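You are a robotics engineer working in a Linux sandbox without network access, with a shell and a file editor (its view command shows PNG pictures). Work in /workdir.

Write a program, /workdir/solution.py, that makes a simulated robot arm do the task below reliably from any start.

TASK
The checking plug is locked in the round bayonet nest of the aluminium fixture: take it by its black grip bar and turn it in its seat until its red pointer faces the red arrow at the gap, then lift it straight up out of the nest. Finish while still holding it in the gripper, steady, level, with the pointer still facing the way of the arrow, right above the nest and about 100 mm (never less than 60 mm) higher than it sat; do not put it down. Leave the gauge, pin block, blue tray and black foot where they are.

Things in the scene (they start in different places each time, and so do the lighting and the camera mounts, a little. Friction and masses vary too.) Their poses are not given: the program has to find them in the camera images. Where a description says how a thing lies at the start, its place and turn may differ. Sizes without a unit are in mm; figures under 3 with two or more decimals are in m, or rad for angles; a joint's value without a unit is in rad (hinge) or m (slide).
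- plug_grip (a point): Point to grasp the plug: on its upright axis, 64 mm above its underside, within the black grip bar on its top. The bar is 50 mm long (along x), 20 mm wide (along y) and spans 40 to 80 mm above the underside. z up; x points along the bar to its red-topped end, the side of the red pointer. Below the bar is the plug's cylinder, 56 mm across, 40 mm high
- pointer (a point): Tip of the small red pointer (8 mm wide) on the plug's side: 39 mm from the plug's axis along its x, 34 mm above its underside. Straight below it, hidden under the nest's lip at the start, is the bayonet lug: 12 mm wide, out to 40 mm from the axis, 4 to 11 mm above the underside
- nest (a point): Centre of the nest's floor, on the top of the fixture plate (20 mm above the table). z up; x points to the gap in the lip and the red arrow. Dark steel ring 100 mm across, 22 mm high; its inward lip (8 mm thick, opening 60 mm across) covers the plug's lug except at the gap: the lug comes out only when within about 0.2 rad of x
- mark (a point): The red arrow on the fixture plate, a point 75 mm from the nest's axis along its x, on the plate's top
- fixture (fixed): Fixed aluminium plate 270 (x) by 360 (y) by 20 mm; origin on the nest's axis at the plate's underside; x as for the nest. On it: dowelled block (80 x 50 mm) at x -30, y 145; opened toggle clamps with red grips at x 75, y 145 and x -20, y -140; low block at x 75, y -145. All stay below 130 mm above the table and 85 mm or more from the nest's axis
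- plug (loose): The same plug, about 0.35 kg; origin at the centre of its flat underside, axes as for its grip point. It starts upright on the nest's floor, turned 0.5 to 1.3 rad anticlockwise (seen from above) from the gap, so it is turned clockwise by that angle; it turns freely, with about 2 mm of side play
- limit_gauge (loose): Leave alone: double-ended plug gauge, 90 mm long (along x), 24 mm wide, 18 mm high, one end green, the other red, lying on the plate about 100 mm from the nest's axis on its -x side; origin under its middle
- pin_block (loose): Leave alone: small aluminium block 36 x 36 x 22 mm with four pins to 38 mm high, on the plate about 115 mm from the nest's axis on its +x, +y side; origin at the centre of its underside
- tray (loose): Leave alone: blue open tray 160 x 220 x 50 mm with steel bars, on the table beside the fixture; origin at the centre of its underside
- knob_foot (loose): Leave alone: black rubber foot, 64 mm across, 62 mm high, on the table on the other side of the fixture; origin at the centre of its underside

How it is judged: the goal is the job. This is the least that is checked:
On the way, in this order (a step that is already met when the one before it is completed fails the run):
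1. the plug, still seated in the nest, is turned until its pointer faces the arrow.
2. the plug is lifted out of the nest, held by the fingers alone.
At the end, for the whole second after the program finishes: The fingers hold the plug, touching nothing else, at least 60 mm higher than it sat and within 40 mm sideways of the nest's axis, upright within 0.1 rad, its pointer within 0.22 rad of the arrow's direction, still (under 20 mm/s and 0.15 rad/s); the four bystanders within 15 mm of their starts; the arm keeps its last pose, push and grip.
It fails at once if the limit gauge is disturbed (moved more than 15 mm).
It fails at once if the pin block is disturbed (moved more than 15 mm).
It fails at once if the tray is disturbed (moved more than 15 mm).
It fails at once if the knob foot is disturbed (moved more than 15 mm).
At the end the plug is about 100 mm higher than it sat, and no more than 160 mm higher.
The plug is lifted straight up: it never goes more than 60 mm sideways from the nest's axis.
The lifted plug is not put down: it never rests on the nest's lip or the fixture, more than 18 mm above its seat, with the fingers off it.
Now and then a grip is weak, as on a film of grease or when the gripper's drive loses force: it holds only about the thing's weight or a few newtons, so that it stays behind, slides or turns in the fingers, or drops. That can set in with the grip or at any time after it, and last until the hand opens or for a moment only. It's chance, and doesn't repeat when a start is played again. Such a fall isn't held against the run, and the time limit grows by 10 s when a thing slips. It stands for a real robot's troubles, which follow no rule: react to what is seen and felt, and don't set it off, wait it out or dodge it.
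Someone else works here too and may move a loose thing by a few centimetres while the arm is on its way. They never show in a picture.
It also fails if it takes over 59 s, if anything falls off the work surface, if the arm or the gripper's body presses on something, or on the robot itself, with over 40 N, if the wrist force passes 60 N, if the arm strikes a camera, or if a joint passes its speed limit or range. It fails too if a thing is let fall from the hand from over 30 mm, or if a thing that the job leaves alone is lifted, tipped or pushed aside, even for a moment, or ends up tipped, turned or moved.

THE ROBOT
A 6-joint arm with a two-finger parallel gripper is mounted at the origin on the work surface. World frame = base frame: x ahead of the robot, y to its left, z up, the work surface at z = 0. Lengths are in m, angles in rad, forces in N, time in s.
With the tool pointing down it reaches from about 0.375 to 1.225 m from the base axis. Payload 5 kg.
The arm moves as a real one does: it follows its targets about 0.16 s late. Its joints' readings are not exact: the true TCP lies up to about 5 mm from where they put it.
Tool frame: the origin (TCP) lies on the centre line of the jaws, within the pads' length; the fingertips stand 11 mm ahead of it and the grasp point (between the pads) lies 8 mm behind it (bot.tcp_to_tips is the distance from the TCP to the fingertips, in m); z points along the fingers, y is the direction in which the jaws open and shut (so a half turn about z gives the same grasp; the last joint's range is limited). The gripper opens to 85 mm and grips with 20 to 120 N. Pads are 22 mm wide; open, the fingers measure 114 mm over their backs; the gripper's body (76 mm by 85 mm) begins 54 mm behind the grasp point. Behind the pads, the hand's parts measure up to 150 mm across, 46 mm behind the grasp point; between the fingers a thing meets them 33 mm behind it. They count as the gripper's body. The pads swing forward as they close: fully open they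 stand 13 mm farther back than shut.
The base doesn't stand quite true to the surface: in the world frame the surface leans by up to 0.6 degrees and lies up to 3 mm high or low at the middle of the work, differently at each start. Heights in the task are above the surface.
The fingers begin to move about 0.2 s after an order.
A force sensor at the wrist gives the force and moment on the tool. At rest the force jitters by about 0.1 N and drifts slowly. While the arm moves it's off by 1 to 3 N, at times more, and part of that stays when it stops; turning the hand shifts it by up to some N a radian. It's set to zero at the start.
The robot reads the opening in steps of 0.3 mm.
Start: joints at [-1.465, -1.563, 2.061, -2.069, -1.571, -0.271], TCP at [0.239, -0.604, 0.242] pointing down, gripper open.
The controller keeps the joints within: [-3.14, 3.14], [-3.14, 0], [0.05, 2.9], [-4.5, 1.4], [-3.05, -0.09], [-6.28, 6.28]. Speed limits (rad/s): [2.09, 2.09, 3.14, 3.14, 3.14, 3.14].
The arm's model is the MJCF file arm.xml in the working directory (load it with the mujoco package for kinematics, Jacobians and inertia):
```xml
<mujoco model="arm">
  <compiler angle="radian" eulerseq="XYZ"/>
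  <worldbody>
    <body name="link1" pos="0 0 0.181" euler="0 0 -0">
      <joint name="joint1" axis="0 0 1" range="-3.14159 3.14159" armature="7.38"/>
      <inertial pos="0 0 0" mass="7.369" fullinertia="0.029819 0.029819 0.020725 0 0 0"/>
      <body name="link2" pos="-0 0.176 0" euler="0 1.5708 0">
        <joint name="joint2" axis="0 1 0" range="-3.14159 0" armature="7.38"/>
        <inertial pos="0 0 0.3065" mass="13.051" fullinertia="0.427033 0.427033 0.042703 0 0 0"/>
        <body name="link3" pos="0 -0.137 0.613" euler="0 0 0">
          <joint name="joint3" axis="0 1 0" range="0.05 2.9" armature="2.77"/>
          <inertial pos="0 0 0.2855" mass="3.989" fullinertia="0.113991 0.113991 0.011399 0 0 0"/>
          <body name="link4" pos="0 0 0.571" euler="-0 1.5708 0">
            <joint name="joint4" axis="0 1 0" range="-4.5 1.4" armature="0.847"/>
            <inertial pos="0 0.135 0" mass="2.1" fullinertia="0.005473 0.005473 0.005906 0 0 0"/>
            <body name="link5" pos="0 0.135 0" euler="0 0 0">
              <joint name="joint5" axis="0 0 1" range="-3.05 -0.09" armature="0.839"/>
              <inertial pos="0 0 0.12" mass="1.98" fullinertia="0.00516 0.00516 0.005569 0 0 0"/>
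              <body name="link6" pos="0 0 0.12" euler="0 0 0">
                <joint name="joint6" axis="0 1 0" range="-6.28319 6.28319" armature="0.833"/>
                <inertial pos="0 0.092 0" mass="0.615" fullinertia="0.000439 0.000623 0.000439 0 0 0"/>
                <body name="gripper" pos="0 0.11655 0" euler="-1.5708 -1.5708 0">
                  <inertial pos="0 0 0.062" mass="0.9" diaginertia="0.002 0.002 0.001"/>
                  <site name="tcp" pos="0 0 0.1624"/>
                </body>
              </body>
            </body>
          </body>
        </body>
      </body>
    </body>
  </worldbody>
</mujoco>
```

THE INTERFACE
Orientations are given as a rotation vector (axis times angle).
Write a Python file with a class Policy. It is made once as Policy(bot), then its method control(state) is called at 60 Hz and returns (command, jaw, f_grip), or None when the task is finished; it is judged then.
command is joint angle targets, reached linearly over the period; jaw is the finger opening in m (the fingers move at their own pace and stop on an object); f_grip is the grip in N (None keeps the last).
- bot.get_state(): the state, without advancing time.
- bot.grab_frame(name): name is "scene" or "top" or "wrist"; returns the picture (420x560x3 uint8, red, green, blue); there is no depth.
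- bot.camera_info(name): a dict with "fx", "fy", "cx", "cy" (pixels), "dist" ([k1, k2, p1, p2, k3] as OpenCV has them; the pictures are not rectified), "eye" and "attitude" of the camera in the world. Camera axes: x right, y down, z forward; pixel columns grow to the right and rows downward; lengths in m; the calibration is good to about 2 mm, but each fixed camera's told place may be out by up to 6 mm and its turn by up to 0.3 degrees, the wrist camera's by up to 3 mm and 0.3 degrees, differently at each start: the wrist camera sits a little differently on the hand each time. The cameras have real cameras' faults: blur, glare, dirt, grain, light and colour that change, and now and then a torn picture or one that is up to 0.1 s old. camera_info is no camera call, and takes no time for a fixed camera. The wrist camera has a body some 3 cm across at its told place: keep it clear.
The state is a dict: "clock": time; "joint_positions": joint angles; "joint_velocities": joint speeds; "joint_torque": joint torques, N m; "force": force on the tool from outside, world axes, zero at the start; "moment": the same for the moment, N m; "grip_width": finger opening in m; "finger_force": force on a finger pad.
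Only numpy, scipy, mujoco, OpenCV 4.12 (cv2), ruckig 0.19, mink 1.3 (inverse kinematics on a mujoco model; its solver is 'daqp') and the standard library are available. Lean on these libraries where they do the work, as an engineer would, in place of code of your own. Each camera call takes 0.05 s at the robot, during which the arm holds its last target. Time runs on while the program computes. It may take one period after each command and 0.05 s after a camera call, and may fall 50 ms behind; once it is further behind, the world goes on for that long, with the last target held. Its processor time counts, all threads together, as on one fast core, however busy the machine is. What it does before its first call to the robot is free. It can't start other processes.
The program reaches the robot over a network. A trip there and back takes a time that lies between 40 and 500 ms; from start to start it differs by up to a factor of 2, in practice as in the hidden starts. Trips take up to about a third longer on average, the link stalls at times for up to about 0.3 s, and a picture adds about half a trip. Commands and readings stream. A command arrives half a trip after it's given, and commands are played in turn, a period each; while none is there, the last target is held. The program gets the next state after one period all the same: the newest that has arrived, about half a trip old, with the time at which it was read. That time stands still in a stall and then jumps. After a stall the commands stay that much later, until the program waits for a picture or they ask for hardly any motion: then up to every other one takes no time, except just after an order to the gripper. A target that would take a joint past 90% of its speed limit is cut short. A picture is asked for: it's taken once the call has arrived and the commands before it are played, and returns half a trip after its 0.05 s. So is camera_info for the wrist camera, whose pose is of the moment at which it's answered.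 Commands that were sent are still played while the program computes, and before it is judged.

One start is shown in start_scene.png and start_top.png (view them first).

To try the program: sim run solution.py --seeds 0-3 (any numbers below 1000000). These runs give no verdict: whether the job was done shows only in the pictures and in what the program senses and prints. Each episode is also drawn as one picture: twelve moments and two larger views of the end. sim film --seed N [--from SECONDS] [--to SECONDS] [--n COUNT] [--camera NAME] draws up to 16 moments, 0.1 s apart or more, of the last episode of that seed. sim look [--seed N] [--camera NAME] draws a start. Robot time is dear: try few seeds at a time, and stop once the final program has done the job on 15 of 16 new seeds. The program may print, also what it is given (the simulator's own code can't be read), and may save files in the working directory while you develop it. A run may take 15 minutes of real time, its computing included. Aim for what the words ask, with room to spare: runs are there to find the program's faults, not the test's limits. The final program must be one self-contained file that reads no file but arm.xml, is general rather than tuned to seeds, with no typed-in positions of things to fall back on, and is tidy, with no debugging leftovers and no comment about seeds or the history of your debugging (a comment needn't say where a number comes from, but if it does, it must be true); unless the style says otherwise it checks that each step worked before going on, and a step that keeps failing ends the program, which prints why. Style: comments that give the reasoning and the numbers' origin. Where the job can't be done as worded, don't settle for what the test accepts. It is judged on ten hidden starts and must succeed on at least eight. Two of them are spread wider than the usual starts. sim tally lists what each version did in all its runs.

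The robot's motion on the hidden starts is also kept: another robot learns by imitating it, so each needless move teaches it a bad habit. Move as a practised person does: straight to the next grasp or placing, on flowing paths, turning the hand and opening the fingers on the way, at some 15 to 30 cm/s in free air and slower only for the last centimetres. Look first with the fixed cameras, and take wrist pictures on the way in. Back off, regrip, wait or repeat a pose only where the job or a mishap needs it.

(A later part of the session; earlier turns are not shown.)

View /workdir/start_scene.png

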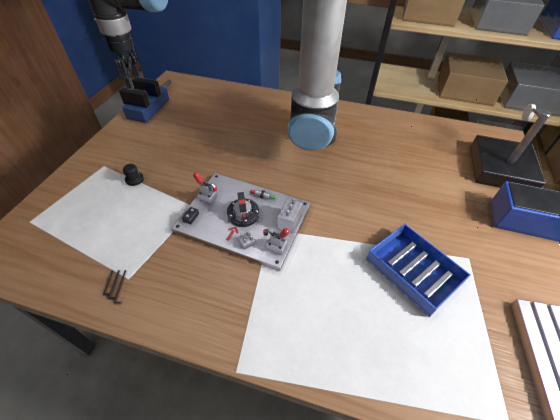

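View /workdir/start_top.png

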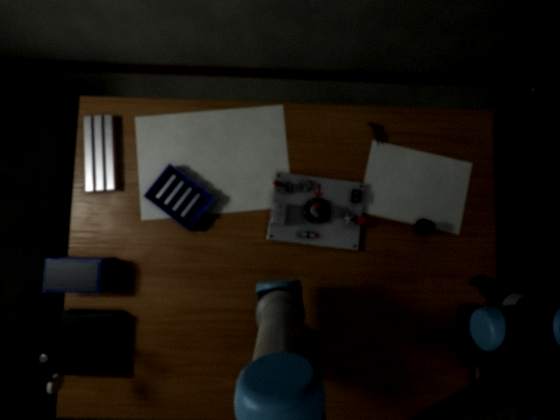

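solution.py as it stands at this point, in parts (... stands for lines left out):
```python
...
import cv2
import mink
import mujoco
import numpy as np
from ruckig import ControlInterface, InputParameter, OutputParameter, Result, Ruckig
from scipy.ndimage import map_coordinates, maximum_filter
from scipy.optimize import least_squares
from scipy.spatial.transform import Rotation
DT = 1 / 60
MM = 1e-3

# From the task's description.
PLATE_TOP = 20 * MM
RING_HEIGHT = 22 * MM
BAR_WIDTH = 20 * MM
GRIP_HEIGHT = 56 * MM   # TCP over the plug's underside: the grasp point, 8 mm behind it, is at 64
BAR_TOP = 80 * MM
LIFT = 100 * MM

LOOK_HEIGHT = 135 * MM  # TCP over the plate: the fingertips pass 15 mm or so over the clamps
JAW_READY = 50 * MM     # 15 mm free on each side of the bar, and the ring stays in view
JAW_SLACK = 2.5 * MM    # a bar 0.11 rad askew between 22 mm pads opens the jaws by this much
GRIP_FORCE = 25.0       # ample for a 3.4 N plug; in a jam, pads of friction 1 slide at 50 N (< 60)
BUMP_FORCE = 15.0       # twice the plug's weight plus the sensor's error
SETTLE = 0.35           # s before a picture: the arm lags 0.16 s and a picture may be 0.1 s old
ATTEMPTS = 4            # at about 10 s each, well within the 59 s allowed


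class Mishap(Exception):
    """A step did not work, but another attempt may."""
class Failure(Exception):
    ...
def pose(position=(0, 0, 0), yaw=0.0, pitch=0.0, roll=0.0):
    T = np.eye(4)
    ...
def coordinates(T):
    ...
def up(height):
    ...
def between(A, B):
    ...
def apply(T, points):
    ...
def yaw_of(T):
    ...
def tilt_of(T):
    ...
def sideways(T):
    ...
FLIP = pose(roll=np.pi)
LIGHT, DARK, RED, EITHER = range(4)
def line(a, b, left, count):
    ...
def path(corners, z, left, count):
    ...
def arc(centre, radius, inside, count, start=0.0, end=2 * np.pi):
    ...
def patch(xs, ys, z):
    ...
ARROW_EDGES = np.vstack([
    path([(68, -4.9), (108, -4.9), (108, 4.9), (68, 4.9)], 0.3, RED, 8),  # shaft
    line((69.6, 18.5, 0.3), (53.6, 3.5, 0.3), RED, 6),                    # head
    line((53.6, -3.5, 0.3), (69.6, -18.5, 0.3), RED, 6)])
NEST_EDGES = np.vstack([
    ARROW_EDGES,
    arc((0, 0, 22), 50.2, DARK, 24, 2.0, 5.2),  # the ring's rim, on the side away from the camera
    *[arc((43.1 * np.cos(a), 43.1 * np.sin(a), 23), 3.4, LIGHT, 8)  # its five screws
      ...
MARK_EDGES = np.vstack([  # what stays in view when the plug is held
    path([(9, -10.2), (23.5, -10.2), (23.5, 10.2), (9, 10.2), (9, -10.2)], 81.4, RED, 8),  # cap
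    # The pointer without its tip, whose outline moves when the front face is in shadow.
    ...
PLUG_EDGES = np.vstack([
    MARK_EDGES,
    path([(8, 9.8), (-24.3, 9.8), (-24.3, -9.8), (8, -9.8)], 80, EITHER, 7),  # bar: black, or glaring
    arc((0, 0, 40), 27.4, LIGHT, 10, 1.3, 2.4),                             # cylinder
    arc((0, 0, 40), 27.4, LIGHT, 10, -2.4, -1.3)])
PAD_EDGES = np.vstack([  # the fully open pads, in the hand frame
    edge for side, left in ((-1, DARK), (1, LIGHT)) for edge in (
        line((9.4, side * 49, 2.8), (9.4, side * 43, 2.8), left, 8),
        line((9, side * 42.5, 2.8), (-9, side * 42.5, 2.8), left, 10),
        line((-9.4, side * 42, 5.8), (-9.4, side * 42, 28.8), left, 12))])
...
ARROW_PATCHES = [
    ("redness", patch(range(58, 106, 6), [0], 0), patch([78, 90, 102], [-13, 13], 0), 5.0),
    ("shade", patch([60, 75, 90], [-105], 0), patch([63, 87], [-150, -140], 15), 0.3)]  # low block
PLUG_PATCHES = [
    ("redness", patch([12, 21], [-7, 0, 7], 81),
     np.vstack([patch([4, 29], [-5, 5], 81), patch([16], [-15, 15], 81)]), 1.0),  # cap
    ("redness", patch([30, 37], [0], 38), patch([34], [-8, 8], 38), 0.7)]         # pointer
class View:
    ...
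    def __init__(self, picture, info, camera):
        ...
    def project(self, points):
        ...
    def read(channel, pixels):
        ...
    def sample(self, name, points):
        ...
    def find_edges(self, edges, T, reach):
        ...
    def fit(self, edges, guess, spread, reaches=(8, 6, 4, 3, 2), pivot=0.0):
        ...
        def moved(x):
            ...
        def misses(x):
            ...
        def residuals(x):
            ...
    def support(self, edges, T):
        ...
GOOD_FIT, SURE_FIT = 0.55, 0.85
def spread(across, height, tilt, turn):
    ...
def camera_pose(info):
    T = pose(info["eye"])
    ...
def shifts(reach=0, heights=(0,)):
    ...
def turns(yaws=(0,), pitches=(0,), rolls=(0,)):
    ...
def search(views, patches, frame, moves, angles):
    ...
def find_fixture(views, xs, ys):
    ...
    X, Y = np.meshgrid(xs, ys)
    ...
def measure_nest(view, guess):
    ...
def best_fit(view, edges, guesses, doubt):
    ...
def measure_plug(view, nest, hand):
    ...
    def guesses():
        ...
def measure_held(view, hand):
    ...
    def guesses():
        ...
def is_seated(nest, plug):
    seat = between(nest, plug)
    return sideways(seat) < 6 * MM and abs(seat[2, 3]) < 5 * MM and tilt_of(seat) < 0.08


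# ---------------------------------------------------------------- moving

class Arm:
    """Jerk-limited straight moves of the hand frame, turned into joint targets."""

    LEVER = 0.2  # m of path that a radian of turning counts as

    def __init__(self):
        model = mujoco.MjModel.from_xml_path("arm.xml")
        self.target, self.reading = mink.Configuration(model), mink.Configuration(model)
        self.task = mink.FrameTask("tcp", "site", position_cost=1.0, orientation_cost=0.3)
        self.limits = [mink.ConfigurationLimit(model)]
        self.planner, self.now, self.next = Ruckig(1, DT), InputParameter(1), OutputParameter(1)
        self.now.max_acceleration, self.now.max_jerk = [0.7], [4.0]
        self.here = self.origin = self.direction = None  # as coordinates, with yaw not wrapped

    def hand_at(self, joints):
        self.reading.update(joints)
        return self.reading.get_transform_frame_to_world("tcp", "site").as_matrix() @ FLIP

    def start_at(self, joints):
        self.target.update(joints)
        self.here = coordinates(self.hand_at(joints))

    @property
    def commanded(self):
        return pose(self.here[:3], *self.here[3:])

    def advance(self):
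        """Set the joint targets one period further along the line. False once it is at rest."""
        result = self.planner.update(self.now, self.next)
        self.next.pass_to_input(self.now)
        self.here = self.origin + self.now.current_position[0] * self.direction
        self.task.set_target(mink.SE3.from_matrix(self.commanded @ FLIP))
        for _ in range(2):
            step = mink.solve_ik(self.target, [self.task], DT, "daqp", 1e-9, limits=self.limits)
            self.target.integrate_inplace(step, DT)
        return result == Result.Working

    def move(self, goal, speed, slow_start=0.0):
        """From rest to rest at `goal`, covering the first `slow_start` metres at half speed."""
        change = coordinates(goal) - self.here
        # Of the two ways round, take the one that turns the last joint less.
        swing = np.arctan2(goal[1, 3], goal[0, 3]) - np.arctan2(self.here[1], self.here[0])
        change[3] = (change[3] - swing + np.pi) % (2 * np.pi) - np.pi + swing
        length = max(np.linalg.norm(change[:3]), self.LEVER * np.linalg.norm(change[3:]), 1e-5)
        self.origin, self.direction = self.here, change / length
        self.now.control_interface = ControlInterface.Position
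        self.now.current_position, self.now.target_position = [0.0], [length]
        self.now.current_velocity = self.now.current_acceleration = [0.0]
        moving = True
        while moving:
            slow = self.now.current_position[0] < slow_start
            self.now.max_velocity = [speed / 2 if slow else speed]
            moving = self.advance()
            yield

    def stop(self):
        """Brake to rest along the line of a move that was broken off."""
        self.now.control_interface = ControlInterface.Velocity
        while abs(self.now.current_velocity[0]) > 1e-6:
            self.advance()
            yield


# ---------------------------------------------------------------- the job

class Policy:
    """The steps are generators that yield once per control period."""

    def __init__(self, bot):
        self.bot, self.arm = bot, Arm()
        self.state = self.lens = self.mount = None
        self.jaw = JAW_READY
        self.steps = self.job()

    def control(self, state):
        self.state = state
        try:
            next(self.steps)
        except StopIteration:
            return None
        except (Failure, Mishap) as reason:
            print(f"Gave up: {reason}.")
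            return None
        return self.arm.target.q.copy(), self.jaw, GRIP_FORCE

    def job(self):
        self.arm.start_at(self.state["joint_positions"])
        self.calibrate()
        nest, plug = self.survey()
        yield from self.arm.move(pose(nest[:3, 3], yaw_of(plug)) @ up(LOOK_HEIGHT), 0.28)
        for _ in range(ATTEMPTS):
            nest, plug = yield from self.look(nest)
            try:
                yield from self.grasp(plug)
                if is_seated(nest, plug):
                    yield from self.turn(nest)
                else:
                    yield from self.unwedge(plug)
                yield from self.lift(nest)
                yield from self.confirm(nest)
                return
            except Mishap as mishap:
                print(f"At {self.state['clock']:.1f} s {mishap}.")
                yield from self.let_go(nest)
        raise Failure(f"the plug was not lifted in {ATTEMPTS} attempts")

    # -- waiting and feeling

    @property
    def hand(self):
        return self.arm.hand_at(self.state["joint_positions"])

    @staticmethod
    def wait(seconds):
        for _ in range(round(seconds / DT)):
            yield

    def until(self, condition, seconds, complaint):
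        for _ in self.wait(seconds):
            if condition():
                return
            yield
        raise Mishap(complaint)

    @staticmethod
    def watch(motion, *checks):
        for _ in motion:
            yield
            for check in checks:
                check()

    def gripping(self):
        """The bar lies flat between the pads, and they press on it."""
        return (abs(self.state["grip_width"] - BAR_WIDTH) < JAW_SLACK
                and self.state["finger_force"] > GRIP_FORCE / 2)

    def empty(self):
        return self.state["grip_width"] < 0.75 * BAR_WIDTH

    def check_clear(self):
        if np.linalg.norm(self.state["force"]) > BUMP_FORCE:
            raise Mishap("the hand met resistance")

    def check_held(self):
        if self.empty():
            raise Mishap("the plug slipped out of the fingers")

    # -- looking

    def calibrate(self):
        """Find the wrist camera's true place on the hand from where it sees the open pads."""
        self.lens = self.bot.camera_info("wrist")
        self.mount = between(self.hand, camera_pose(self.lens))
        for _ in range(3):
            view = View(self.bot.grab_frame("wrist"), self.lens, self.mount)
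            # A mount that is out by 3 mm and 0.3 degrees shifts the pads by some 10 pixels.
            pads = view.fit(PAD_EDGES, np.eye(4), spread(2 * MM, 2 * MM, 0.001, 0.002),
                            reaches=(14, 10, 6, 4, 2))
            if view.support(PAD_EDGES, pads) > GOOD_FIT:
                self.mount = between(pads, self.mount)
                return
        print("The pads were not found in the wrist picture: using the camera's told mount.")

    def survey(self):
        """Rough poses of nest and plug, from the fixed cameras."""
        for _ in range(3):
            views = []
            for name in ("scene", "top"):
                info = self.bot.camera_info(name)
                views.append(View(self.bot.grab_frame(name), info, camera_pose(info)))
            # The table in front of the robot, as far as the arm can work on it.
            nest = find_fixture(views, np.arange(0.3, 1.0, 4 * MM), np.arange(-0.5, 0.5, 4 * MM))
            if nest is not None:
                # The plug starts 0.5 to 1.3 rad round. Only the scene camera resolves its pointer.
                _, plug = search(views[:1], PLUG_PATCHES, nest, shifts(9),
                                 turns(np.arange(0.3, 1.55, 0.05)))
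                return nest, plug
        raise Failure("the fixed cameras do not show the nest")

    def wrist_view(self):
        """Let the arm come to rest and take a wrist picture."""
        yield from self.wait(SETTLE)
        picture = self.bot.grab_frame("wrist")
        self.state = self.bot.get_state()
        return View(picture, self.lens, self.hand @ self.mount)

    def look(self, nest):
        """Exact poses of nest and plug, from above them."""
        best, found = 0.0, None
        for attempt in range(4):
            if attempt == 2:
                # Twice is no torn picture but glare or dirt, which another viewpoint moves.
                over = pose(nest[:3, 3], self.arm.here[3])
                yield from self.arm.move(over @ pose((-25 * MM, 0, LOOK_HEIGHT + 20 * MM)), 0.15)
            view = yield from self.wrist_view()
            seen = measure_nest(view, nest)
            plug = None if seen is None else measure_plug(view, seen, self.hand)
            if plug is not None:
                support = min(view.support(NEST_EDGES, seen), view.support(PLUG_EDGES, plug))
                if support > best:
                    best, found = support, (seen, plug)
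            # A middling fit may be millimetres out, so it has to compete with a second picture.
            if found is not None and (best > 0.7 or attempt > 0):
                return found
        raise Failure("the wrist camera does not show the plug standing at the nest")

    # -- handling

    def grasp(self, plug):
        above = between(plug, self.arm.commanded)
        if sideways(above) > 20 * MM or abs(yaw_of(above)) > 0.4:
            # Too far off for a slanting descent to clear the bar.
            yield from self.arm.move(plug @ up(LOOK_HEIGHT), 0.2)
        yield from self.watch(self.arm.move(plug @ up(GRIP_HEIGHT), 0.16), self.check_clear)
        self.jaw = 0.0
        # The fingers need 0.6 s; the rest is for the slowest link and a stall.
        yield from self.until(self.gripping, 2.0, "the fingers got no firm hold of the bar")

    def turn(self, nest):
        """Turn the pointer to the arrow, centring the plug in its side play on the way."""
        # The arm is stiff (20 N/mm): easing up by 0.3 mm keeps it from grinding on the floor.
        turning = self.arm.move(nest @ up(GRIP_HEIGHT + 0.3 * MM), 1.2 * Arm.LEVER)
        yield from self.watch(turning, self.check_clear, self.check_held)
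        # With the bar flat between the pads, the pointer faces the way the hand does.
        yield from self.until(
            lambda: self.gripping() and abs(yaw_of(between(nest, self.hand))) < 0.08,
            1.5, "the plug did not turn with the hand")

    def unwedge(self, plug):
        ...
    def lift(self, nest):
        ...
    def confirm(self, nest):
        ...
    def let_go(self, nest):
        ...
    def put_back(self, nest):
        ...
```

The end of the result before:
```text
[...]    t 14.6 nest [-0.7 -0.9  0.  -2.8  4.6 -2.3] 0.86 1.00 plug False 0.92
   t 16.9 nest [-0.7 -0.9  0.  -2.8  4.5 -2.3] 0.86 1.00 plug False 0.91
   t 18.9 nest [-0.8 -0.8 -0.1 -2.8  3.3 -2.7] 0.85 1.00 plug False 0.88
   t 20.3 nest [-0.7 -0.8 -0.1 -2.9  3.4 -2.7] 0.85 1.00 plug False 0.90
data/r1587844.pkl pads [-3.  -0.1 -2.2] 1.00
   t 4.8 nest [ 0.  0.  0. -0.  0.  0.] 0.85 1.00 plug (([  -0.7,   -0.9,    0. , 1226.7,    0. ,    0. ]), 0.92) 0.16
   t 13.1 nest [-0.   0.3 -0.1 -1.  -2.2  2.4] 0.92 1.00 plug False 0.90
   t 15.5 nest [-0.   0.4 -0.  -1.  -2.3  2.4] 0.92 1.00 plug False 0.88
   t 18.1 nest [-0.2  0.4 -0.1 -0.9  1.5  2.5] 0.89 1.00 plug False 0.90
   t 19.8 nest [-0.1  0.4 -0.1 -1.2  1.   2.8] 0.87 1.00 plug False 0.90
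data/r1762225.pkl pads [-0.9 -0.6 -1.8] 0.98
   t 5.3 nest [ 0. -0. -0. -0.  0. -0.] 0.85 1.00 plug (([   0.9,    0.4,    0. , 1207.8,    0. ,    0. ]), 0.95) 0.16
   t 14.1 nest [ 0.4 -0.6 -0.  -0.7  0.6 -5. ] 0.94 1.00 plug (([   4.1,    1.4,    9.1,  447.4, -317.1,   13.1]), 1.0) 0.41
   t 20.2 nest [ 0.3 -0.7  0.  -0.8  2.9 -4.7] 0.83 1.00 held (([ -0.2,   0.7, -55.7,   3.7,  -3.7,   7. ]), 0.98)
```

```bash
cd /workdir; python - <<'E'
s=open('solution.py').read()
def rep(a,b):
    global s
    assert s.count(a)==1,a
    s=s.replace(a,b)
i=s.index("    def calibrate(self):"); j=s.index("    def survey")
s=s[:i]+'''    def calibrate(self, needed):
        """Correct the wrist camera's place on the hand by where it sees the open pads, if their
        outline gets the `needed` support. Says whether it did."""
        for _ in range(2):
            view = View(self.bot.grab_frame("wrist"), self.lens, self.mount)
            # A mount that is out by 3 mm and 0.3 degrees shifts the pads by some 10 pixels.
            pads = view.fit(PAD_EDGES, np.eye(4), spread(2 * MM, 2 * MM, 0.001, 0.002),
                            reaches=(14, 10, 6, 4, 2))
            if view.support(PAD_EDGES, pads) > needed:
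                self.mount = between(pads, self.mount)
                return True
        return False

'''+s[j:]
i=s.index("        self.arm.start_at(self.state"); j=s.index("        for _ in range(ATTEMPTS)")
s=s[:i]+"        nest = yield from self.approach()\n"+s[j:]
rep("    # -- handling\n",'''    # -- handling

    def approach(self):
        """Go to above the plug, lined up with its bar. Returns the nest's rough pose."""
        self.arm.start_at(self.state["joint_positions"])
        self.lens = self.bot.camera_info("wrist")
        self.mount = between(self.hand, camera_pose(self.lens))
        calibrated = self.calibrate(SURE_FIT)
        nest, plug = self.survey()
        # If something dark lay behind the pads, they stay open for a second try over the plate.
        self.jaw = JAW_READY if calibrated else JAW_OPEN
        yield from self.arm.move(pose(nest[:3, 3], yaw_of(plug)) @ up(LOOK_HEIGHT), 0.28)
        if not calibrated and not self.calibrate(GOOD_FIT):
            print("The pads were not made out: using the wrist camera's told place.")
        self.jaw = JAW_READY
        return nest
''')
rep("        self.state = self.lens = self.mount = None\n        self.jaw = JAW_READY\n","        self.state = self.lens = self.mount = None\n        self.jaw = JAW_OPEN\n")
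rep("BAR_TOP = 80 * MM\n","BAR_TOP = 80 * MM\nJAW_OPEN = 85 * MM\n")
rep("BUMP_FORCE = 15.0       # twice the plug's weight plus the sensor's error","BUMP_FORCE = 15.0       # over twice what the plug's weight and the sensor's error (3 N) add up to")
open('solution.py','w').write(s)
E
python - <<'E'
from solution import *
import pickle,glob
arm=Arm()
for f in sorted(glob.glob('data/h*')):
    d=pickle.load(open(f,'rb')); mount=between(arm.hand_at(d['st']['joint_positions']),camera_pose(d['wrist_i']))
    for im in(d['wrist'],d['w'][0][0]):
        v=View(im,d['wrist_i'],mount); p=v.fit(PAD_EDGES,np.eye(4),spread(.002,.002,.001,.002),reaches=(14,10,6,4,2)); print((p[:3,3]*1000).round(1),round(v.support(PAD_EDGES,p),2),end='  ')
    print()
E
cat solution.py; awk 'length>100' solution.py
```

```text
[-3.4 -0.4 -0.9] 1.0  [-3.9 -0.5 -1.4] 0.97  
[-0.2  0.7  1.4] 1.0  [-0.7  0.6  0.6] 0.78  
[-3.1  2.4 -1.7] 1.0  [-3.4  2.3 -2.2] 0.83  
[-2.2  1.5 -0.1] 1.0  [-2.6  1.6 -0.9] 0.73  
[-1.3 -1.   1. ] 1.0  [-1.8 -1.1  0.1] 0.88  
[-1.3 -0.8  0.2] 0.98  [-1.8 -0.9 -0.6] 0.95  
"""Turn the checking plug to the gap of its bayonet nest and lift it out.

The fixed cameras find the fixture to about a centimetre. The plug has only 2 mm of side play,
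so nest and plug are measured again in one wrist picture on the way in. That picture is relative
to the hand, which cancels the arm's own 5 mm error; the camera's mount error is removed by
looking at the finger pads. Grip and turn are checked by touch, the lift by touch and sight.

Poses are 4x4 matrices in m. The shapes of the things are written in mm.
"""
import cv2
import mink
import mujoco
import numpy as np
from ruckig import ControlInterface, InputParameter, OutputParameter, Result, Ruckig
from scipy.ndimage import map_coordinates, maximum_filter
from scipy.optimize import least_squares
from scipy.spatial.transform import Rotation

DT = 1 / 60
MM = 1e-3

# From the task's description.
PLATE_TOP = 20 * MM
RING_HEIGHT = 22 * MM
BAR_WIDTH = 20 * MM
GRIP_HEIGHT = 56 * MM   # TCP over the plug's underside: the grasp point, 8 mm behind it, is at 64
BAR_TOP = 80 * MM
JAW_OPEN = 85 * MM
LIFT = 100 * MM

LOOK_HEIGHT = 135 * MM  # TCP over the plate: the fingertips pass 15 mm or so over the clamps
JAW_READY = 50 * MM     # 15 mm free on each side of the bar, and the ring stays in view
JAW_SLACK = 2.5 * MM    # a bar 0.11 rad askew between 22 mm pads opens the jaws by this much
GRIP_FORCE = 25.0       # ample for a 3.4 N plug; in a jam, pads of friction 1 slide at 50 N (< 60)
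BUMP_FORCE = 15.0       # over twice what the plug's weight and the sensor's error (3 N) add up to
SETTLE = 0.35           # s before a picture: the arm lags 0.16 s and a picture may be 0.1 s old
ATTEMPTS = 4            # at about 10 s each, well within the 59 s allowed


class Mishap(Exception):
    """A step did not work, but another attempt may."""


class Failure(Exception):
    """The job cannot go on."""


# ---------------------------------------------------------------- poses

def pose(position=(0, 0, 0), yaw=0.0, pitch=0.0, roll=0.0):
    T = np.eye(4)
    T[:3, :3] = Rotation.from_euler("ZYX", [yaw, pitch, roll]).as_matrix()
    T[:3, 3] = position
    return T


def coordinates(T):
    """x, y, z, yaw, pitch, roll of a pose."""
    return np.r_[T[:3, 3], Rotation.from_matrix(T[:3, :3]).as_euler("ZYX")]


def up(height):
    return pose((0, 0, height))


def between(A, B):
    """Pose B in the frame of pose A."""
    return np.linalg.solve(A, B)


def apply(T, points):
    return points @ T[:3, :3].T + T[:3, 3]


def yaw_of(T):
    return np.arctan2(T[1, 0], T[0, 0])


def tilt_of(T):
    return np.arccos(np.clip(T[2, 2], -1, 1))


def sideways(T):
    return np.hypot(T[0, 3], T[1, 3])


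# The "hand" frame is the tool frame with z up, so that it is parallel to a plug that it holds.
# Its x (the camera's side) goes to the pointer's end of the bar: the camera then sees the pointer.
FLIP = pose(roll=np.pi)


# ---------------------------------------------------------------- what things look like

# An edge is a row: point (3), direction (3), and what lies to its left as seen from above.
LIGHT, DARK, RED, EITHER = range(4)


def line(a, b, left, count):
    a, b = np.array(a, float), np.array(b, float)
    points = np.linspace(a, b, count + 2)[1:-1]
    direction = (b - a) / np.linalg.norm(b - a)
    return np.c_[points * MM, np.tile(direction, (count, 1)), np.full(count, left)]


def path(corners, z, left, count):
    return np.vstack([line((*a, z), (*b, z), left, count) for a, b in zip(corners, corners[1:])])


def arc(centre, radius, inside, count, start=0.0, end=2 * np.pi):
    a = start + (end - start) * (np.arange(count) + 0.5) / count
    points = np.array(centre) + radius * np.c_[np.cos(a), np.sin(a), 0 * a]
    return np.c_[points * MM, -np.sin(a), np.cos(a), 0 * a, np.full(count, inside)]


def patch(xs, ys, z):
    return np.array([(x, y, z) for x in xs for y in ys]) * MM


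# Sizes that the task does not give (screws, arrow, red cap) and the visible outlines of rounded
# edges were measured by fitting these outlines to a set of wrist pictures.
ARROW_EDGES = np.vstack([
    path([(68, -4.9), (108, -4.9), (108, 4.9), (68, 4.9)], 0.3, RED, 8),  # shaft
    line((69.6, 18.5, 0.3), (53.6, 3.5, 0.3), RED, 6),                    # head
    line((53.6, -3.5, 0.3), (69.6, -18.5, 0.3), RED, 6)])
NEST_EDGES = np.vstack([
    ARROW_EDGES,
    arc((0, 0, 22), 50.2, DARK, 24, 2.0, 5.2),  # the ring's rim, on the side away from the camera
    *[arc((43.1 * np.cos(a), 43.1 * np.sin(a), 23), 3.4, LIGHT, 8)  # its five screws
      for a in (0.64, 1.89, np.pi, -1.89, -0.64)],
    *[arc((x, y, 0.5), 6.1, DARK, 8) for x in (-120, 120) for y in (-165, 165)]])  # plate's bolts
MARK_EDGES = np.vstack([  # what stays in view when the plug is held
    path([(9, -10.2), (23.5, -10.2), (23.5, 10.2), (9, 10.2), (9, -10.2)], 81.4, RED, 8),  # cap
    # The pointer without its tip, whose outline moves when the front face is in shadow.
    path([(39, 4), (27, 4), (27, -4), (39, -4)], 38, RED, 6)])
PLUG_EDGES = np.vstack([
    MARK_EDGES,
    path([(8, 9.8), (-24.3, 9.8), (-24.3, -9.8), (8, -9.8)], 80, EITHER, 7),  # bar: black, or glaring
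    arc((0, 0, 40), 27.4, LIGHT, 10, 1.3, 2.4),                             # cylinder
    arc((0, 0, 40), 27.4, LIGHT, 10, -2.4, -1.3)])
PAD_EDGES = np.vstack([  # the fully open pads, in the hand frame
    edge for side, left in ((-1, DARK), (1, LIGHT)) for edge in (
        line((9.4, side * 49, 2.8), (9.4, side * 43, 2.8), left, 8),
        line((9, side * 42.5, 2.8), (-9, side * 42.5, 2.8), left, 10),
        line((-9.4, side * 42, 5.8), (-9.4, side * 42, 28.8), left, 12))])

# Patches for the coarse search: channel, where it is high, where it is low, weight.
ARROW_PATCHES = [
    ("redness", patch(range(58, 106, 6), [0], 0), patch([78, 90, 102], [-13, 13], 0), 5.0),
    ("shade", patch([60, 75, 90], [-105], 0), patch([63, 87], [-150, -140], 15), 0.3)]  # low block
PLUG_PATCHES = [
    ("redness", patch([12, 21], [-7, 0, 7], 81),
     np.vstack([patch([4, 29], [-5, 5], 81), patch([16], [-15, 15], 81)]), 1.0),  # cap
    ("redness", patch([30, 37], [0], 38), patch([34], [-8, 8], 38), 0.7)]         # pointer


# ---------------------------------------------------------------- seeing

class View:
    """A picture, and the pose of the camera that took it."""

    def __init__(self, picture, info, camera):
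        self.info, self.camera = info, camera
        smooth = cv2.GaussianBlur(picture.astype(np.float32), (0, 0), 0.8)
        r, g, b = cv2.split(smooth)
        grey = (r + g + b) / 3
        # Ratios for patches, to be free of the lighting. Wood has r - g near g - b: not red.
        self.shade = np.log(grey + 8)
        self.redness = np.maximum(r - g - np.abs(g - b), 0) / (3 * grey + 30)
        # Linear values for edges, so that blur does not shift them.
        self.edge_channels = {LIGHT: grey, DARK: -grey, RED: r - (g + b) / 2, EITHER: grey}

    def project(self, points):
        """Pixels of points in an array of any shape, with OpenCV's model of the lens."""
        c = (points - self.camera[:3, 3]) @ self.camera[:3, :3]
        x, y = c[..., 0] / c[..., 2], c[..., 1] / c[..., 2]
        k1, k2, p1, p2, k3 = self.info["dist"]
        r2 = np.minimum(x * x + y * y, 1.3)  # the polynomial folds back outside the picture
        k = 1 + r2 * (k1 + r2 * (k2 + r2 * k3))
        u = x * k + 2 * p1 * x * y + p2 * (r2 + 2 * x * x)
        v = y * k + 2 * p2 * x * y + p1 * (r2 + 2 * y * y)
        return np.stack([self.info["fx"] * u + self.info["cx"],
                         self.info["fy"] * v + self.info["cy"]], -1)

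    @staticmethod
    def read(channel, pixels):
        return map_coordinates(channel, [pixels[..., 1], pixels[..., 0]], order=1, mode="nearest")

    def sample(self, name, points):
        return self.read(getattr(self, name), self.project(points))

    def find_edges(self, edges, T, reach):
        """Steepest step of the right kind within `reach` pixels across each expected edge."""
        pixels = self.project(apply(T, edges[:, :3]))
        along = self.project(apply(T, edges[:, :3] + 0.1 * MM * edges[:, 3:6])) - pixels
        normal = np.c_[along[:, 1], -along[:, 0]] / np.linalg.norm(along, axis=1)[:, None]
        steps = np.arange(-reach - 1, reach + 1.1, 0.5)
        scan = pixels[:, None] + steps[:, None] * normal[:, None]
        profile = np.empty(scan.shape[:2])
        for kind, channel in self.edge_channels.items():
            rows = edges[:, 6] == kind
            profile[rows] = self.read(channel, scan[rows])
        slope = np.gradient(profile, 0.5, axis=1)
        slope = np.where(edges[:, 6:] == EITHER, np.abs(slope), slope)
        peak = slope[:, 2:-2].argmax(1) + 2
        before, top, after = (slope[np.arange(len(edges)), peak + k] for k in (-1, 0, 1))
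        offset = steps[peak] + 0.25 * (before - after) / np.minimum(before - 2 * top + after, -1e-6)
        inside = ((pixels > 3) & (pixels < np.array(self.shade.shape[::-1]) - 4)).all(1)
        found = inside & (top >= before) & (top >= after) & (top > 2.5)  # above the grain
        return pixels + offset[:, None] * normal, normal, found, inside

    def fit(self, edges, guess, spread, reaches=(8, 6, 4, 3, 2), pivot=0.0):
        """Pose that lays the outline on the picture. `spread` is how far the guess may be out:
        in x, y, z and in turn about x, y, z, at the point `pivot` m up its axis."""
        to_pivot, from_pivot = guess @ up(pivot), up(-pivot)

        def moved(x):
            step = np.eye(4)
            step[:3, 3] = (x * spread)[:3]
            step[:3, :3] = Rotation.from_rotvec((x * spread)[3:]).as_matrix()
            return to_pivot @ step @ from_pivot

        def misses(x):
            return ((self.project(apply(moved(x), edges[:, :3])) - target) * normal).sum(1)

        def residuals(x):
            # arcsinh mutes the edges that caught on something else; x itself is the prior.
            scale = reach / 5
            return np.r_[scale * np.arcsinh(misses(x)[found] / scale), 0.7 * x]

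        x = np.zeros(6)
        for reach in reaches:
            target, normal, found, _ = self.find_edges(edges, moved(x), reach)
            x = least_squares(residuals, x, max_nfev=6).x
        return moved(x)

    def support(self, edges, T):
        """Share of the outline that is seen within a pixel of where pose T puts it."""
        target, _, found, inside = self.find_edges(edges, T, 2)
        close = np.linalg.norm(target - self.project(apply(T, edges[:, :3])), axis=1) < 1
        return (found & close).sum() / max(inside.sum(), len(edges) / 2)


# Support: a right pose gets 0.7 to 1, less under glare; a wrong one typically 0.3.
GOOD_FIT, SURE_FIT = 0.55, 0.85


def spread(across, height, tilt, turn):
    return np.array([across, across, height, tilt, tilt, turn])


def camera_pose(info):
    T = pose(info["eye"])
    T[:3, :3] = Rotation.from_rotvec(info["attitude"]).as_matrix()
    return T


def shifts(reach=0, heights=(0,)):
    """A grid of shifts, 3 mm apart, out to `reach` mm at each of the heights."""
    across = np.arange(-reach, reach + 1, 3)
    return np.vstack([patch(across, across, z) for z in heights])


def turns(yaws=(0,), pitches=(0,), rolls=(0,)):
    return np.array([(y, p, r) for y in yaws for p in pitches for r in rolls])


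def search(views, patches, frame, moves, angles):
    """Best score and pose of the patches among all shifts and turns, both given in `frame`."""
    matrices = Rotation.from_euler("ZYX", angles).as_matrix()
    score = np.zeros((len(moves), len(angles)))
    for name, high, low, weight in patches:
        for points, sign in ((high, 1), (low, -1)):
            placed = apply(frame, np.einsum("aij,pj->api", matrices, points) + moves[:, None, None])
            for view in views:
                score += sign * weight * view.sample(name, placed).mean(-1) / len(views)
    i, j = np.unravel_index(score.argmax(), score.shape)
    return score[i, j], frame @ pose(moves[i], *angles[j])


def find_fixture(views, xs, ys):
    """Rough pose of the nest on the grid xs by ys: a dark ring on a light plate, with a red
    arrow beside it. Returns None if there is none."""
    step = xs[1] - xs[0]
    X, Y = np.meshgrid(xs, ys)
    plane = np.stack([X, Y, np.full_like(X, PLATE_TOP + 0.8 * RING_HEIGHT)], -1)
    half = int(80 * MM / step)
    radius = np.hypot(*np.mgrid[-half:half + 1, -half:half + 1]) * step / MM
    ring, plate = (radius > 34) & (radius < 48), (radius > 56) & (radius < 74)
    kernel = np.float32(plate / plate.sum() - ring / ring.sum())
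    contrast = np.mean([cv2.filter2D(v.sample("shade", plane), -1, kernel) for v in views], 0)
    peaks = np.flatnonzero(contrast == maximum_filter(contrast, half))
    angles = np.linspace(0, 2 * np.pi, 24, endpoint=False)
    spokes = np.c_[np.cos(angles), np.sin(angles), 0 * angles]
    best, nest = 0.08, None  # the nest scores 0.25 or more, other things under 0.1
    for i in peaks[np.argsort(-contrast.flat[peaks])[:5]]:
        centre = plane.reshape(-1, 3)[i]
        # Other dark things are not round: take the contrast that three spokes in four reach.
        ringed = np.percentile(np.mean([v.sample("shade", centre + 66 * MM * spokes)
                                        - v.sample("shade", centre + 41 * MM * spokes)
                                        for v in views], 0), 25)
        arrow, T = search(views, ARROW_PATCHES, pose((*centre[:2], PLATE_TOP)),
                          shifts(), turns(np.arange(-np.pi, np.pi, 0.02)))
        score = max(ringed, 0) * max(arrow, 0)
        if score > best:
            best, nest = score, T
    return nest


def measure_nest(view, guess):
    """The nest in a wrist picture, or None."""
    near = np.arange(-120, 121, 2) * MM
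    rough = find_fixture([view], guess[0, 3] + near, guess[1, 3] + near)
    # What was known before stands in where this picture hides part of the arrow or the ring.
    starts = [] if rough is None else [rough, pose(rough[:3, 3], yaw_of(guess))]
    for start in starts + [guess]:
        nest = view.fit(NEST_EDGES, start, spread(5 * MM, 5 * MM, 0, 0.05), reaches=(8, 6, 4))
        # Only now the tilt, which rests on few edges: the table's 0.6 degrees and the camera's
        # 0.3 come to 0.016 rad at most.
        nest = view.fit(NEST_EDGES, nest, spread(2 * MM, 2 * MM, 0.004, 0.02), reaches=(4, 3, 2))
        # Ring and screws look alike every fifth of a turn, so the arrow has to agree too.
        if view.support(NEST_EDGES, nest) > GOOD_FIT and view.support(ARROW_EDGES, nest) > 0.3:
            return nest
    return None


def best_fit(view, edges, guesses, doubt):
    """The best supported of the plug poses fitted from the guesses, or None if all are poor."""
< truncated lines 334-377 >
...* MM, 0.01, 0.1, 0.02]))
    return None if plug is None else between(hand, plug)


def is_seated(nest, plug):
    seat = between(nest, plug)
    return sideways(seat) < 6 * MM and abs(seat[2, 3]) < 5 * MM and tilt_of(seat) < 0.08


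# ---------------------------------------------------------------- moving

class Arm:
    """Jerk-limited straight moves of the hand frame, turned into joint targets."""

    LEVER = 0.2  # m of path that a radian of turning counts as

    def __init__(self):
        model = mujoco.MjModel.from_xml_path("arm.xml")
        self.target, self.reading = mink.Configuration(model), mink.Configuration(model)
        self.task = mink.FrameTask("tcp", "site", position_cost=1.0, orientation_cost=0.3)
        self.limits = [mink.ConfigurationLimit(model)]
        self.planner, self.now, self.next = Ruckig(1, DT), InputParameter(1), OutputParameter(1)
        self.now.max_acceleration, self.now.max_jerk = [0.7], [4.0]
        self.here = self.origin = self.direction = None  # as coordinates, with yaw not wrapped

    def hand_at(self, joints):
        self.reading.update(joints)
        return self.reading.get_transform_frame_to_world("tcp", "site").as_matrix() @ FLIP

    def start_at(self, joints):
        self.target.update(joints)
        self.here = coordinates(self.hand_at(joints))

    @property
    def commanded(self):
        return pose(self.here[:3], *self.here[3:])

    def advance(self):
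        """Set the joint targets one period further along the line. False once it is at rest."""
        result = self.planner.update(self.now, self.next)
        self.next.pass_to_input(self.now)
        self.here = self.origin + self.now.current_position[0] * self.direction
        self.task.set_target(mink.SE3.from_matrix(self.commanded @ FLIP))
        for _ in range(2):
            step = mink.solve_ik(self.target, [self.task], DT, "daqp", 1e-9, limits=self.limits)
            self.target.integrate_inplace(step, DT)
        return result == Result.Working

    def move(self, goal, speed, slow_start=0.0):
        """From rest to rest at `goal`, covering the first `slow_start` metres at half speed."""
        change = coordinates(goal) - self.here
        # Of the two ways round, take the one that turns the last joint less.
        swing = np.arctan2(goal[1, 3], goal[0, 3]) - np.arctan2(self.here[1], self.here[0])
        change[3] = (change[3] - swing + np.pi) % (2 * np.pi) - np.pi + swing
        length = max(np.linalg.norm(change[:3]), self.LEVER * np.linalg.norm(change[3:]), 1e-5)
        self.origin, self.direction = self.here, change / length
        self.now.control_interface = ControlInterface.Position
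        self.now.current_position, self.now.target_position = [0.0], [length]
        self.now.current_velocity = self.now.current_acceleration = [0.0]
        moving = True
        while moving:
            slow = self.now.current_position[0] < slow_start
            self.now.max_velocity = [speed / 2 if slow else speed]
            moving = self.advance()
            yield

    def stop(self):
        """Brake to rest along the line of a move that was broken off."""
        self.now.control_interface = ControlInterface.Velocity
        while abs(self.now.current_velocity[0]) > 1e-6:
            self.advance()
            yield


# ---------------------------------------------------------------- the job

class Policy:
    """The steps are generators that yield once per control period."""

    def __init__(self, bot):
        self.bot, self.arm = bot, Arm()
        self.state = self.lens = self.mount = None
        self.jaw = JAW_OPEN
        self.steps = self.job()

    def control(self, state):
        self.state = state
        try:
            next(self.steps)
        except StopIteration:
            return None
        except (Failure, Mishap) as reason:
            print(f"Gave up: {reason}.")
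            return None
        return self.arm.target.q.copy(), self.jaw, GRIP_FORCE

    def job(self):
        nest = yield from self.approach()
        for _ in range(ATTEMPTS):
            nest, plug = yield from self.look(nest)
            try:
                yield from self.grasp(plug)
                if is_seated(nest, plug):
                    yield from self.turn(nest)
                else:
                    yield from self.unwedge(plug)
                yield from self.lift(nest)
                yield from self.confirm(nest)
                return
            except Mishap as mishap:
                print(f"At {self.state['clock']:.1f} s {mishap}.")
                yield from self.let_go(nest)
        raise Failure(f"the plug was not lifted in {ATTEMPTS} attempts")

    # -- waiting and feeling

    @property
    def hand(self):
        return self.arm.hand_at(self.state["joint_positions"])

    @staticmethod
    def wait(seconds):
        for _ in range(round(seconds / DT)):
            yield

    def until(self, condition, seconds, complaint):
        for _ in self.wait(seconds):
            if condition():
                return
            yield
        raise Mishap(complaint)

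    @staticmethod
    def watch(motion, *checks):
        for _ in motion:
            yield
            for check in checks:
                check()

    def gripping(self):
        """The bar lies flat between the pads, and they press on it."""
        return (abs(self.state["grip_width"] - BAR_WIDTH) < JAW_SLACK
                and self.state["finger_force"] > GRIP_FORCE / 2)

    def empty(self):
        return self.state["grip_width"] < 0.75 * BAR_WIDTH

    def check_clear(self):
        if np.linalg.norm(self.state["force"]) > BUMP_FORCE:
            raise Mishap("the hand met resistance")

    def check_held(self):
        if self.empty():
            raise Mishap("the plug slipped out of the fingers")

    # -- looking

    def calibrate(self, needed):
        """Correct the wrist camera's place on the hand by where it sees the open pads, if their
        outline gets the `needed` support. Says whether it did."""
        for _ in range(2):
            view = View(self.bot.grab_frame("wrist"), self.lens, self.mount)
            # A mount that is out by 3 mm and 0.3 degrees shifts the pads by some 10 pixels.
            pads = view.fit(PAD_EDGES, np.eye(4), spread(2 * MM, 2 * MM, 0.001, 0.002),
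                            reaches=(14, 10, 6, 4, 2))
            if view.support(PAD_EDGES, pads) > needed:
                self.mount = between(pads, self.mount)
                return True
        return False

    def survey(self):
        """Rough poses of nest and plug, from the fixed cameras."""
        for _ in range(3):
            views = []
            for name in ("scene", "top"):
                info = self.bot.camera_info(name)
                views.append(View(self.bot.grab_frame(name), info, camera_pose(info)))
            # The table in front of the robot, as far as the arm can work on it.
            nest = find_fixture(views, np.arange(0.3, 1.0, 4 * MM), np.arange(-0.5, 0.5, 4 * MM))
            if nest is not None:
                # The plug starts 0.5 to 1.3 rad round. Only the scene camera resolves its pointer.
                _, plug = search(views[:1], PLUG_PATCHES, nest, shifts(9),
                                 turns(np.arange(0.3, 1.55, 0.05)))
                return nest, plug
        raise Failure("the fixed cameras do not show the nest")

    def wrist_view(self):
        """Let the arm come to rest and take a wrist picture."""
        yield from self.wait(SETTLE)
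        picture = self.bot.grab_frame("wrist")
        self.state = self.bot.get_state()
        return View(picture, self.lens, self.hand @ self.mount)

    def look(self, nest):
        """Exact poses of nest and plug, from above them."""
        best, found = 0.0, None
        for attempt in range(4):
            if attempt == 2:
                # Twice is no torn picture but glare or dirt, which another viewpoint moves.
                over = pose(nest[:3, 3], self.arm.here[3])
                yield from self.arm.move(over @ pose((-25 * MM, 0, LOOK_HEIGHT + 20 * MM)), 0.15)
            view = yield from self.wrist_view()
            seen = measure_nest(view, nest)
            plug = None if seen is None else measure_plug(view, seen, self.hand)
            if plug is not None:
                support = min(view.support(NEST_EDGES, seen), view.support(PLUG_EDGES, plug))
                if support > best:
                    best, found = support, (seen, plug)
            # A middling fit may be millimetres out, so it has to compete with a second picture.
            if found is not None and (best > 0.7 or attempt > 0):
                return found
        raise Failure("the wrist camera does not show the plug standing at the nest")

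    # -- handling

    def approach(self):
        """Go to above the plug, lined up with its bar. Returns the nest's rough pose."""
        self.arm.start_at(self.state["joint_positions"])
        self.lens = self.bot.camera_info("wrist")
        self.mount = between(self.hand, camera_pose(self.lens))
        calibrated = self.calibrate(SURE_FIT)
        nest, plug = self.survey()
        # If something dark lay behind the pads, they stay open for a second try over the plate.
        self.jaw = JAW_READY if calibrated else JAW_OPEN
        yield from self.arm.move(pose(nest[:3, 3], yaw_of(plug)) @ up(LOOK_HEIGHT), 0.28)
        if not calibrated and not self.calibrate(GOOD_FIT):
            print("The pads were not made out: using the wrist camera's told place.")
        self.jaw = JAW_READY
        return nest

    def grasp(self, plug):
        above = between(plug, self.arm.commanded)
        if sideways(above) > 20 * MM or abs(yaw_of(above)) > 0.4:
            # Too far off for a slanting descent to clear the bar.
            yield from self.arm.move(plug @ up(LOOK_HEIGHT), 0.2)
        yield from self.watch(self.arm.move(plug @ up(GRIP_HEIGHT), 0.16), self.check_clear)
        self.jaw = 0.0
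        # The fingers need 0.6 s; the rest is for the slowest link and a stall.
        yield from self.until(self.gripping, 2.0, "the fingers got no firm hold of the bar")

    def turn(self, nest):
        """Turn the pointer to the arrow, centring the plug in its side play on the way."""
        # The arm is stiff (20 N/mm): easing up by 0.3 mm keeps it from grinding on the floor.
        turning = self.arm.move(nest @ up(GRIP_HEIGHT + 0.3 * MM), 1.2 * Arm.LEVER)
        yield from self.watch(turning, self.check_clear, self.check_held)
        # With the bar flat between the pads, the pointer faces the way the hand does.
        yield from self.until(
            lambda: self.gripping() and abs(yaw_of(between(nest, self.hand))) < 0.08,
            1.5, "the plug did not turn with the hand")

    def unwedge(self, plug):
        """Draw a plug that has fallen askew on the lip clear of it, along its own axis."""
        drawing = self.arm.move(plug @ up(GRIP_HEIGHT + RING_HEIGHT + 8 * MM), 0.06)
        yield from self.watch(drawing, self.check_clear, self.check_held)

    def lift(self, nest):
        lifting = self.arm.move(nest @ up(LIFT + GRIP_HEIGHT), 0.16, slow_start=RING_HEIGHT)
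        yield from self.watch(lifting, self.check_clear, self.check_held)

    def confirm(self, nest):
        """See that the plug hangs where it should. If it has slid a little in the fingers and
        come to rest, make up for that; if it goes on sliding, it needs a new grip."""
        before, doubted = up(-GRIP_HEIGHT), False
        for _ in range(5):
            view = yield from self.wrist_view()
            self.check_held()
            held = measure_held(view, self.hand)
            if held is None:
                continue
            slid = -held[2, 3] - GRIP_HEIGHT
            if slid > 20 * MM:  # of the 35 mm of the bar that the pads cover
                raise Mishap("the plug has slid to the fingertips")
            change, before = between(before, held), held
            # A picture agrees with the planned grip to about 1.3 mm, and with another far better.
            allowed = 1 * MM if doubted else 2.5 * MM
            if abs(change[2, 3]) > allowed or tilt_of(change) > 0.04 or not self.gripping():
                if doubted:
                    raise Mishap("the grip is weak")
                doubted = True
                continue
            plug = between(nest, self.hand @ held)
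            if abs(plug[2, 3] - LIFT) < 6 * MM and tilt_of(plug) < 0.05 and abs(yaw_of(plug)) < 0.1:
                print(f"Done: the plug is held {plug[2, 3] / MM:.0f} mm above its seat, "
                      f"{sideways(plug) / MM:.1f} mm off the axis, leaning {tilt_of(plug):.3f} rad, "
                      f"its pointer {yaw_of(plug):+.3f} rad from the arrow.")
                return
            righting = self.arm.move(nest @ up(LIFT) @ np.linalg.inv(held), 0.08)
            yield from self.watch(righting, self.check_held)
        raise Mishap("the plug is not seen to hang steady")

    def let_go(self, nest):
        """After a mishap: leave the plug in its seat, and go where it can be seen again."""
        yield from self.arm.stop()
        height = between(nest, self.arm.commanded)[2, 3]
        if self.jaw == 0 and not self.empty() and height > GRIP_HEIGHT + 10 * MM:
            yield from self.put_back(nest)
        self.jaw = JAW_READY
        yield from self.until(lambda: self.state["grip_width"] > 1.5 * BAR_WIDTH,
                              3.0, "the fingers do not open")
        height = between(nest, self.arm.commanded)[2, 3]
        if height < LOOK_HEIGHT - 15 * MM:
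            yield from self.arm.move(self.arm.commanded @ up(LOOK_HEIGHT - height), 0.16)

    def put_back(self, nest):
        """Lower a plug that is in the air into its seat, so that opening does not drop it."""
        view = yield from self.wrist_view()
        if self.empty():
            return
        held = measure_held(view, self.hand)
        if held is None:
            raise Failure("the plug is in the fingers, but the wrist camera does not show how")
        height = between(nest, self.hand @ held)[2, 3]
        # Line it up over the lip, then go in slowly, to 3 mm short of the floor.
        for level, speed in ((RING_HEIGHT + 10 * MM, 0.15), (3 * MM, 0.05)):
            if height > level + 3 * MM:
                lowering = self.arm.move(nest @ up(level) @ np.linalg.inv(held), speed)
                try:
                    yield from self.watch(lowering, self.check_clear, self.check_held)
                except Mishap:
                    yield from self.arm.stop()  # it has touched down, or is gone already
                    return
    path([(8, 9.8), (-24.3, 9.8), (-24.3, -9.8), (8, -9.8)], 80, EITHER, 7),  # bar: black, or glaring
                      f"{sideways(plug) / MM:.1f} mm off the axis, leaning {tilt_of(plug):.3f} rad, "
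```

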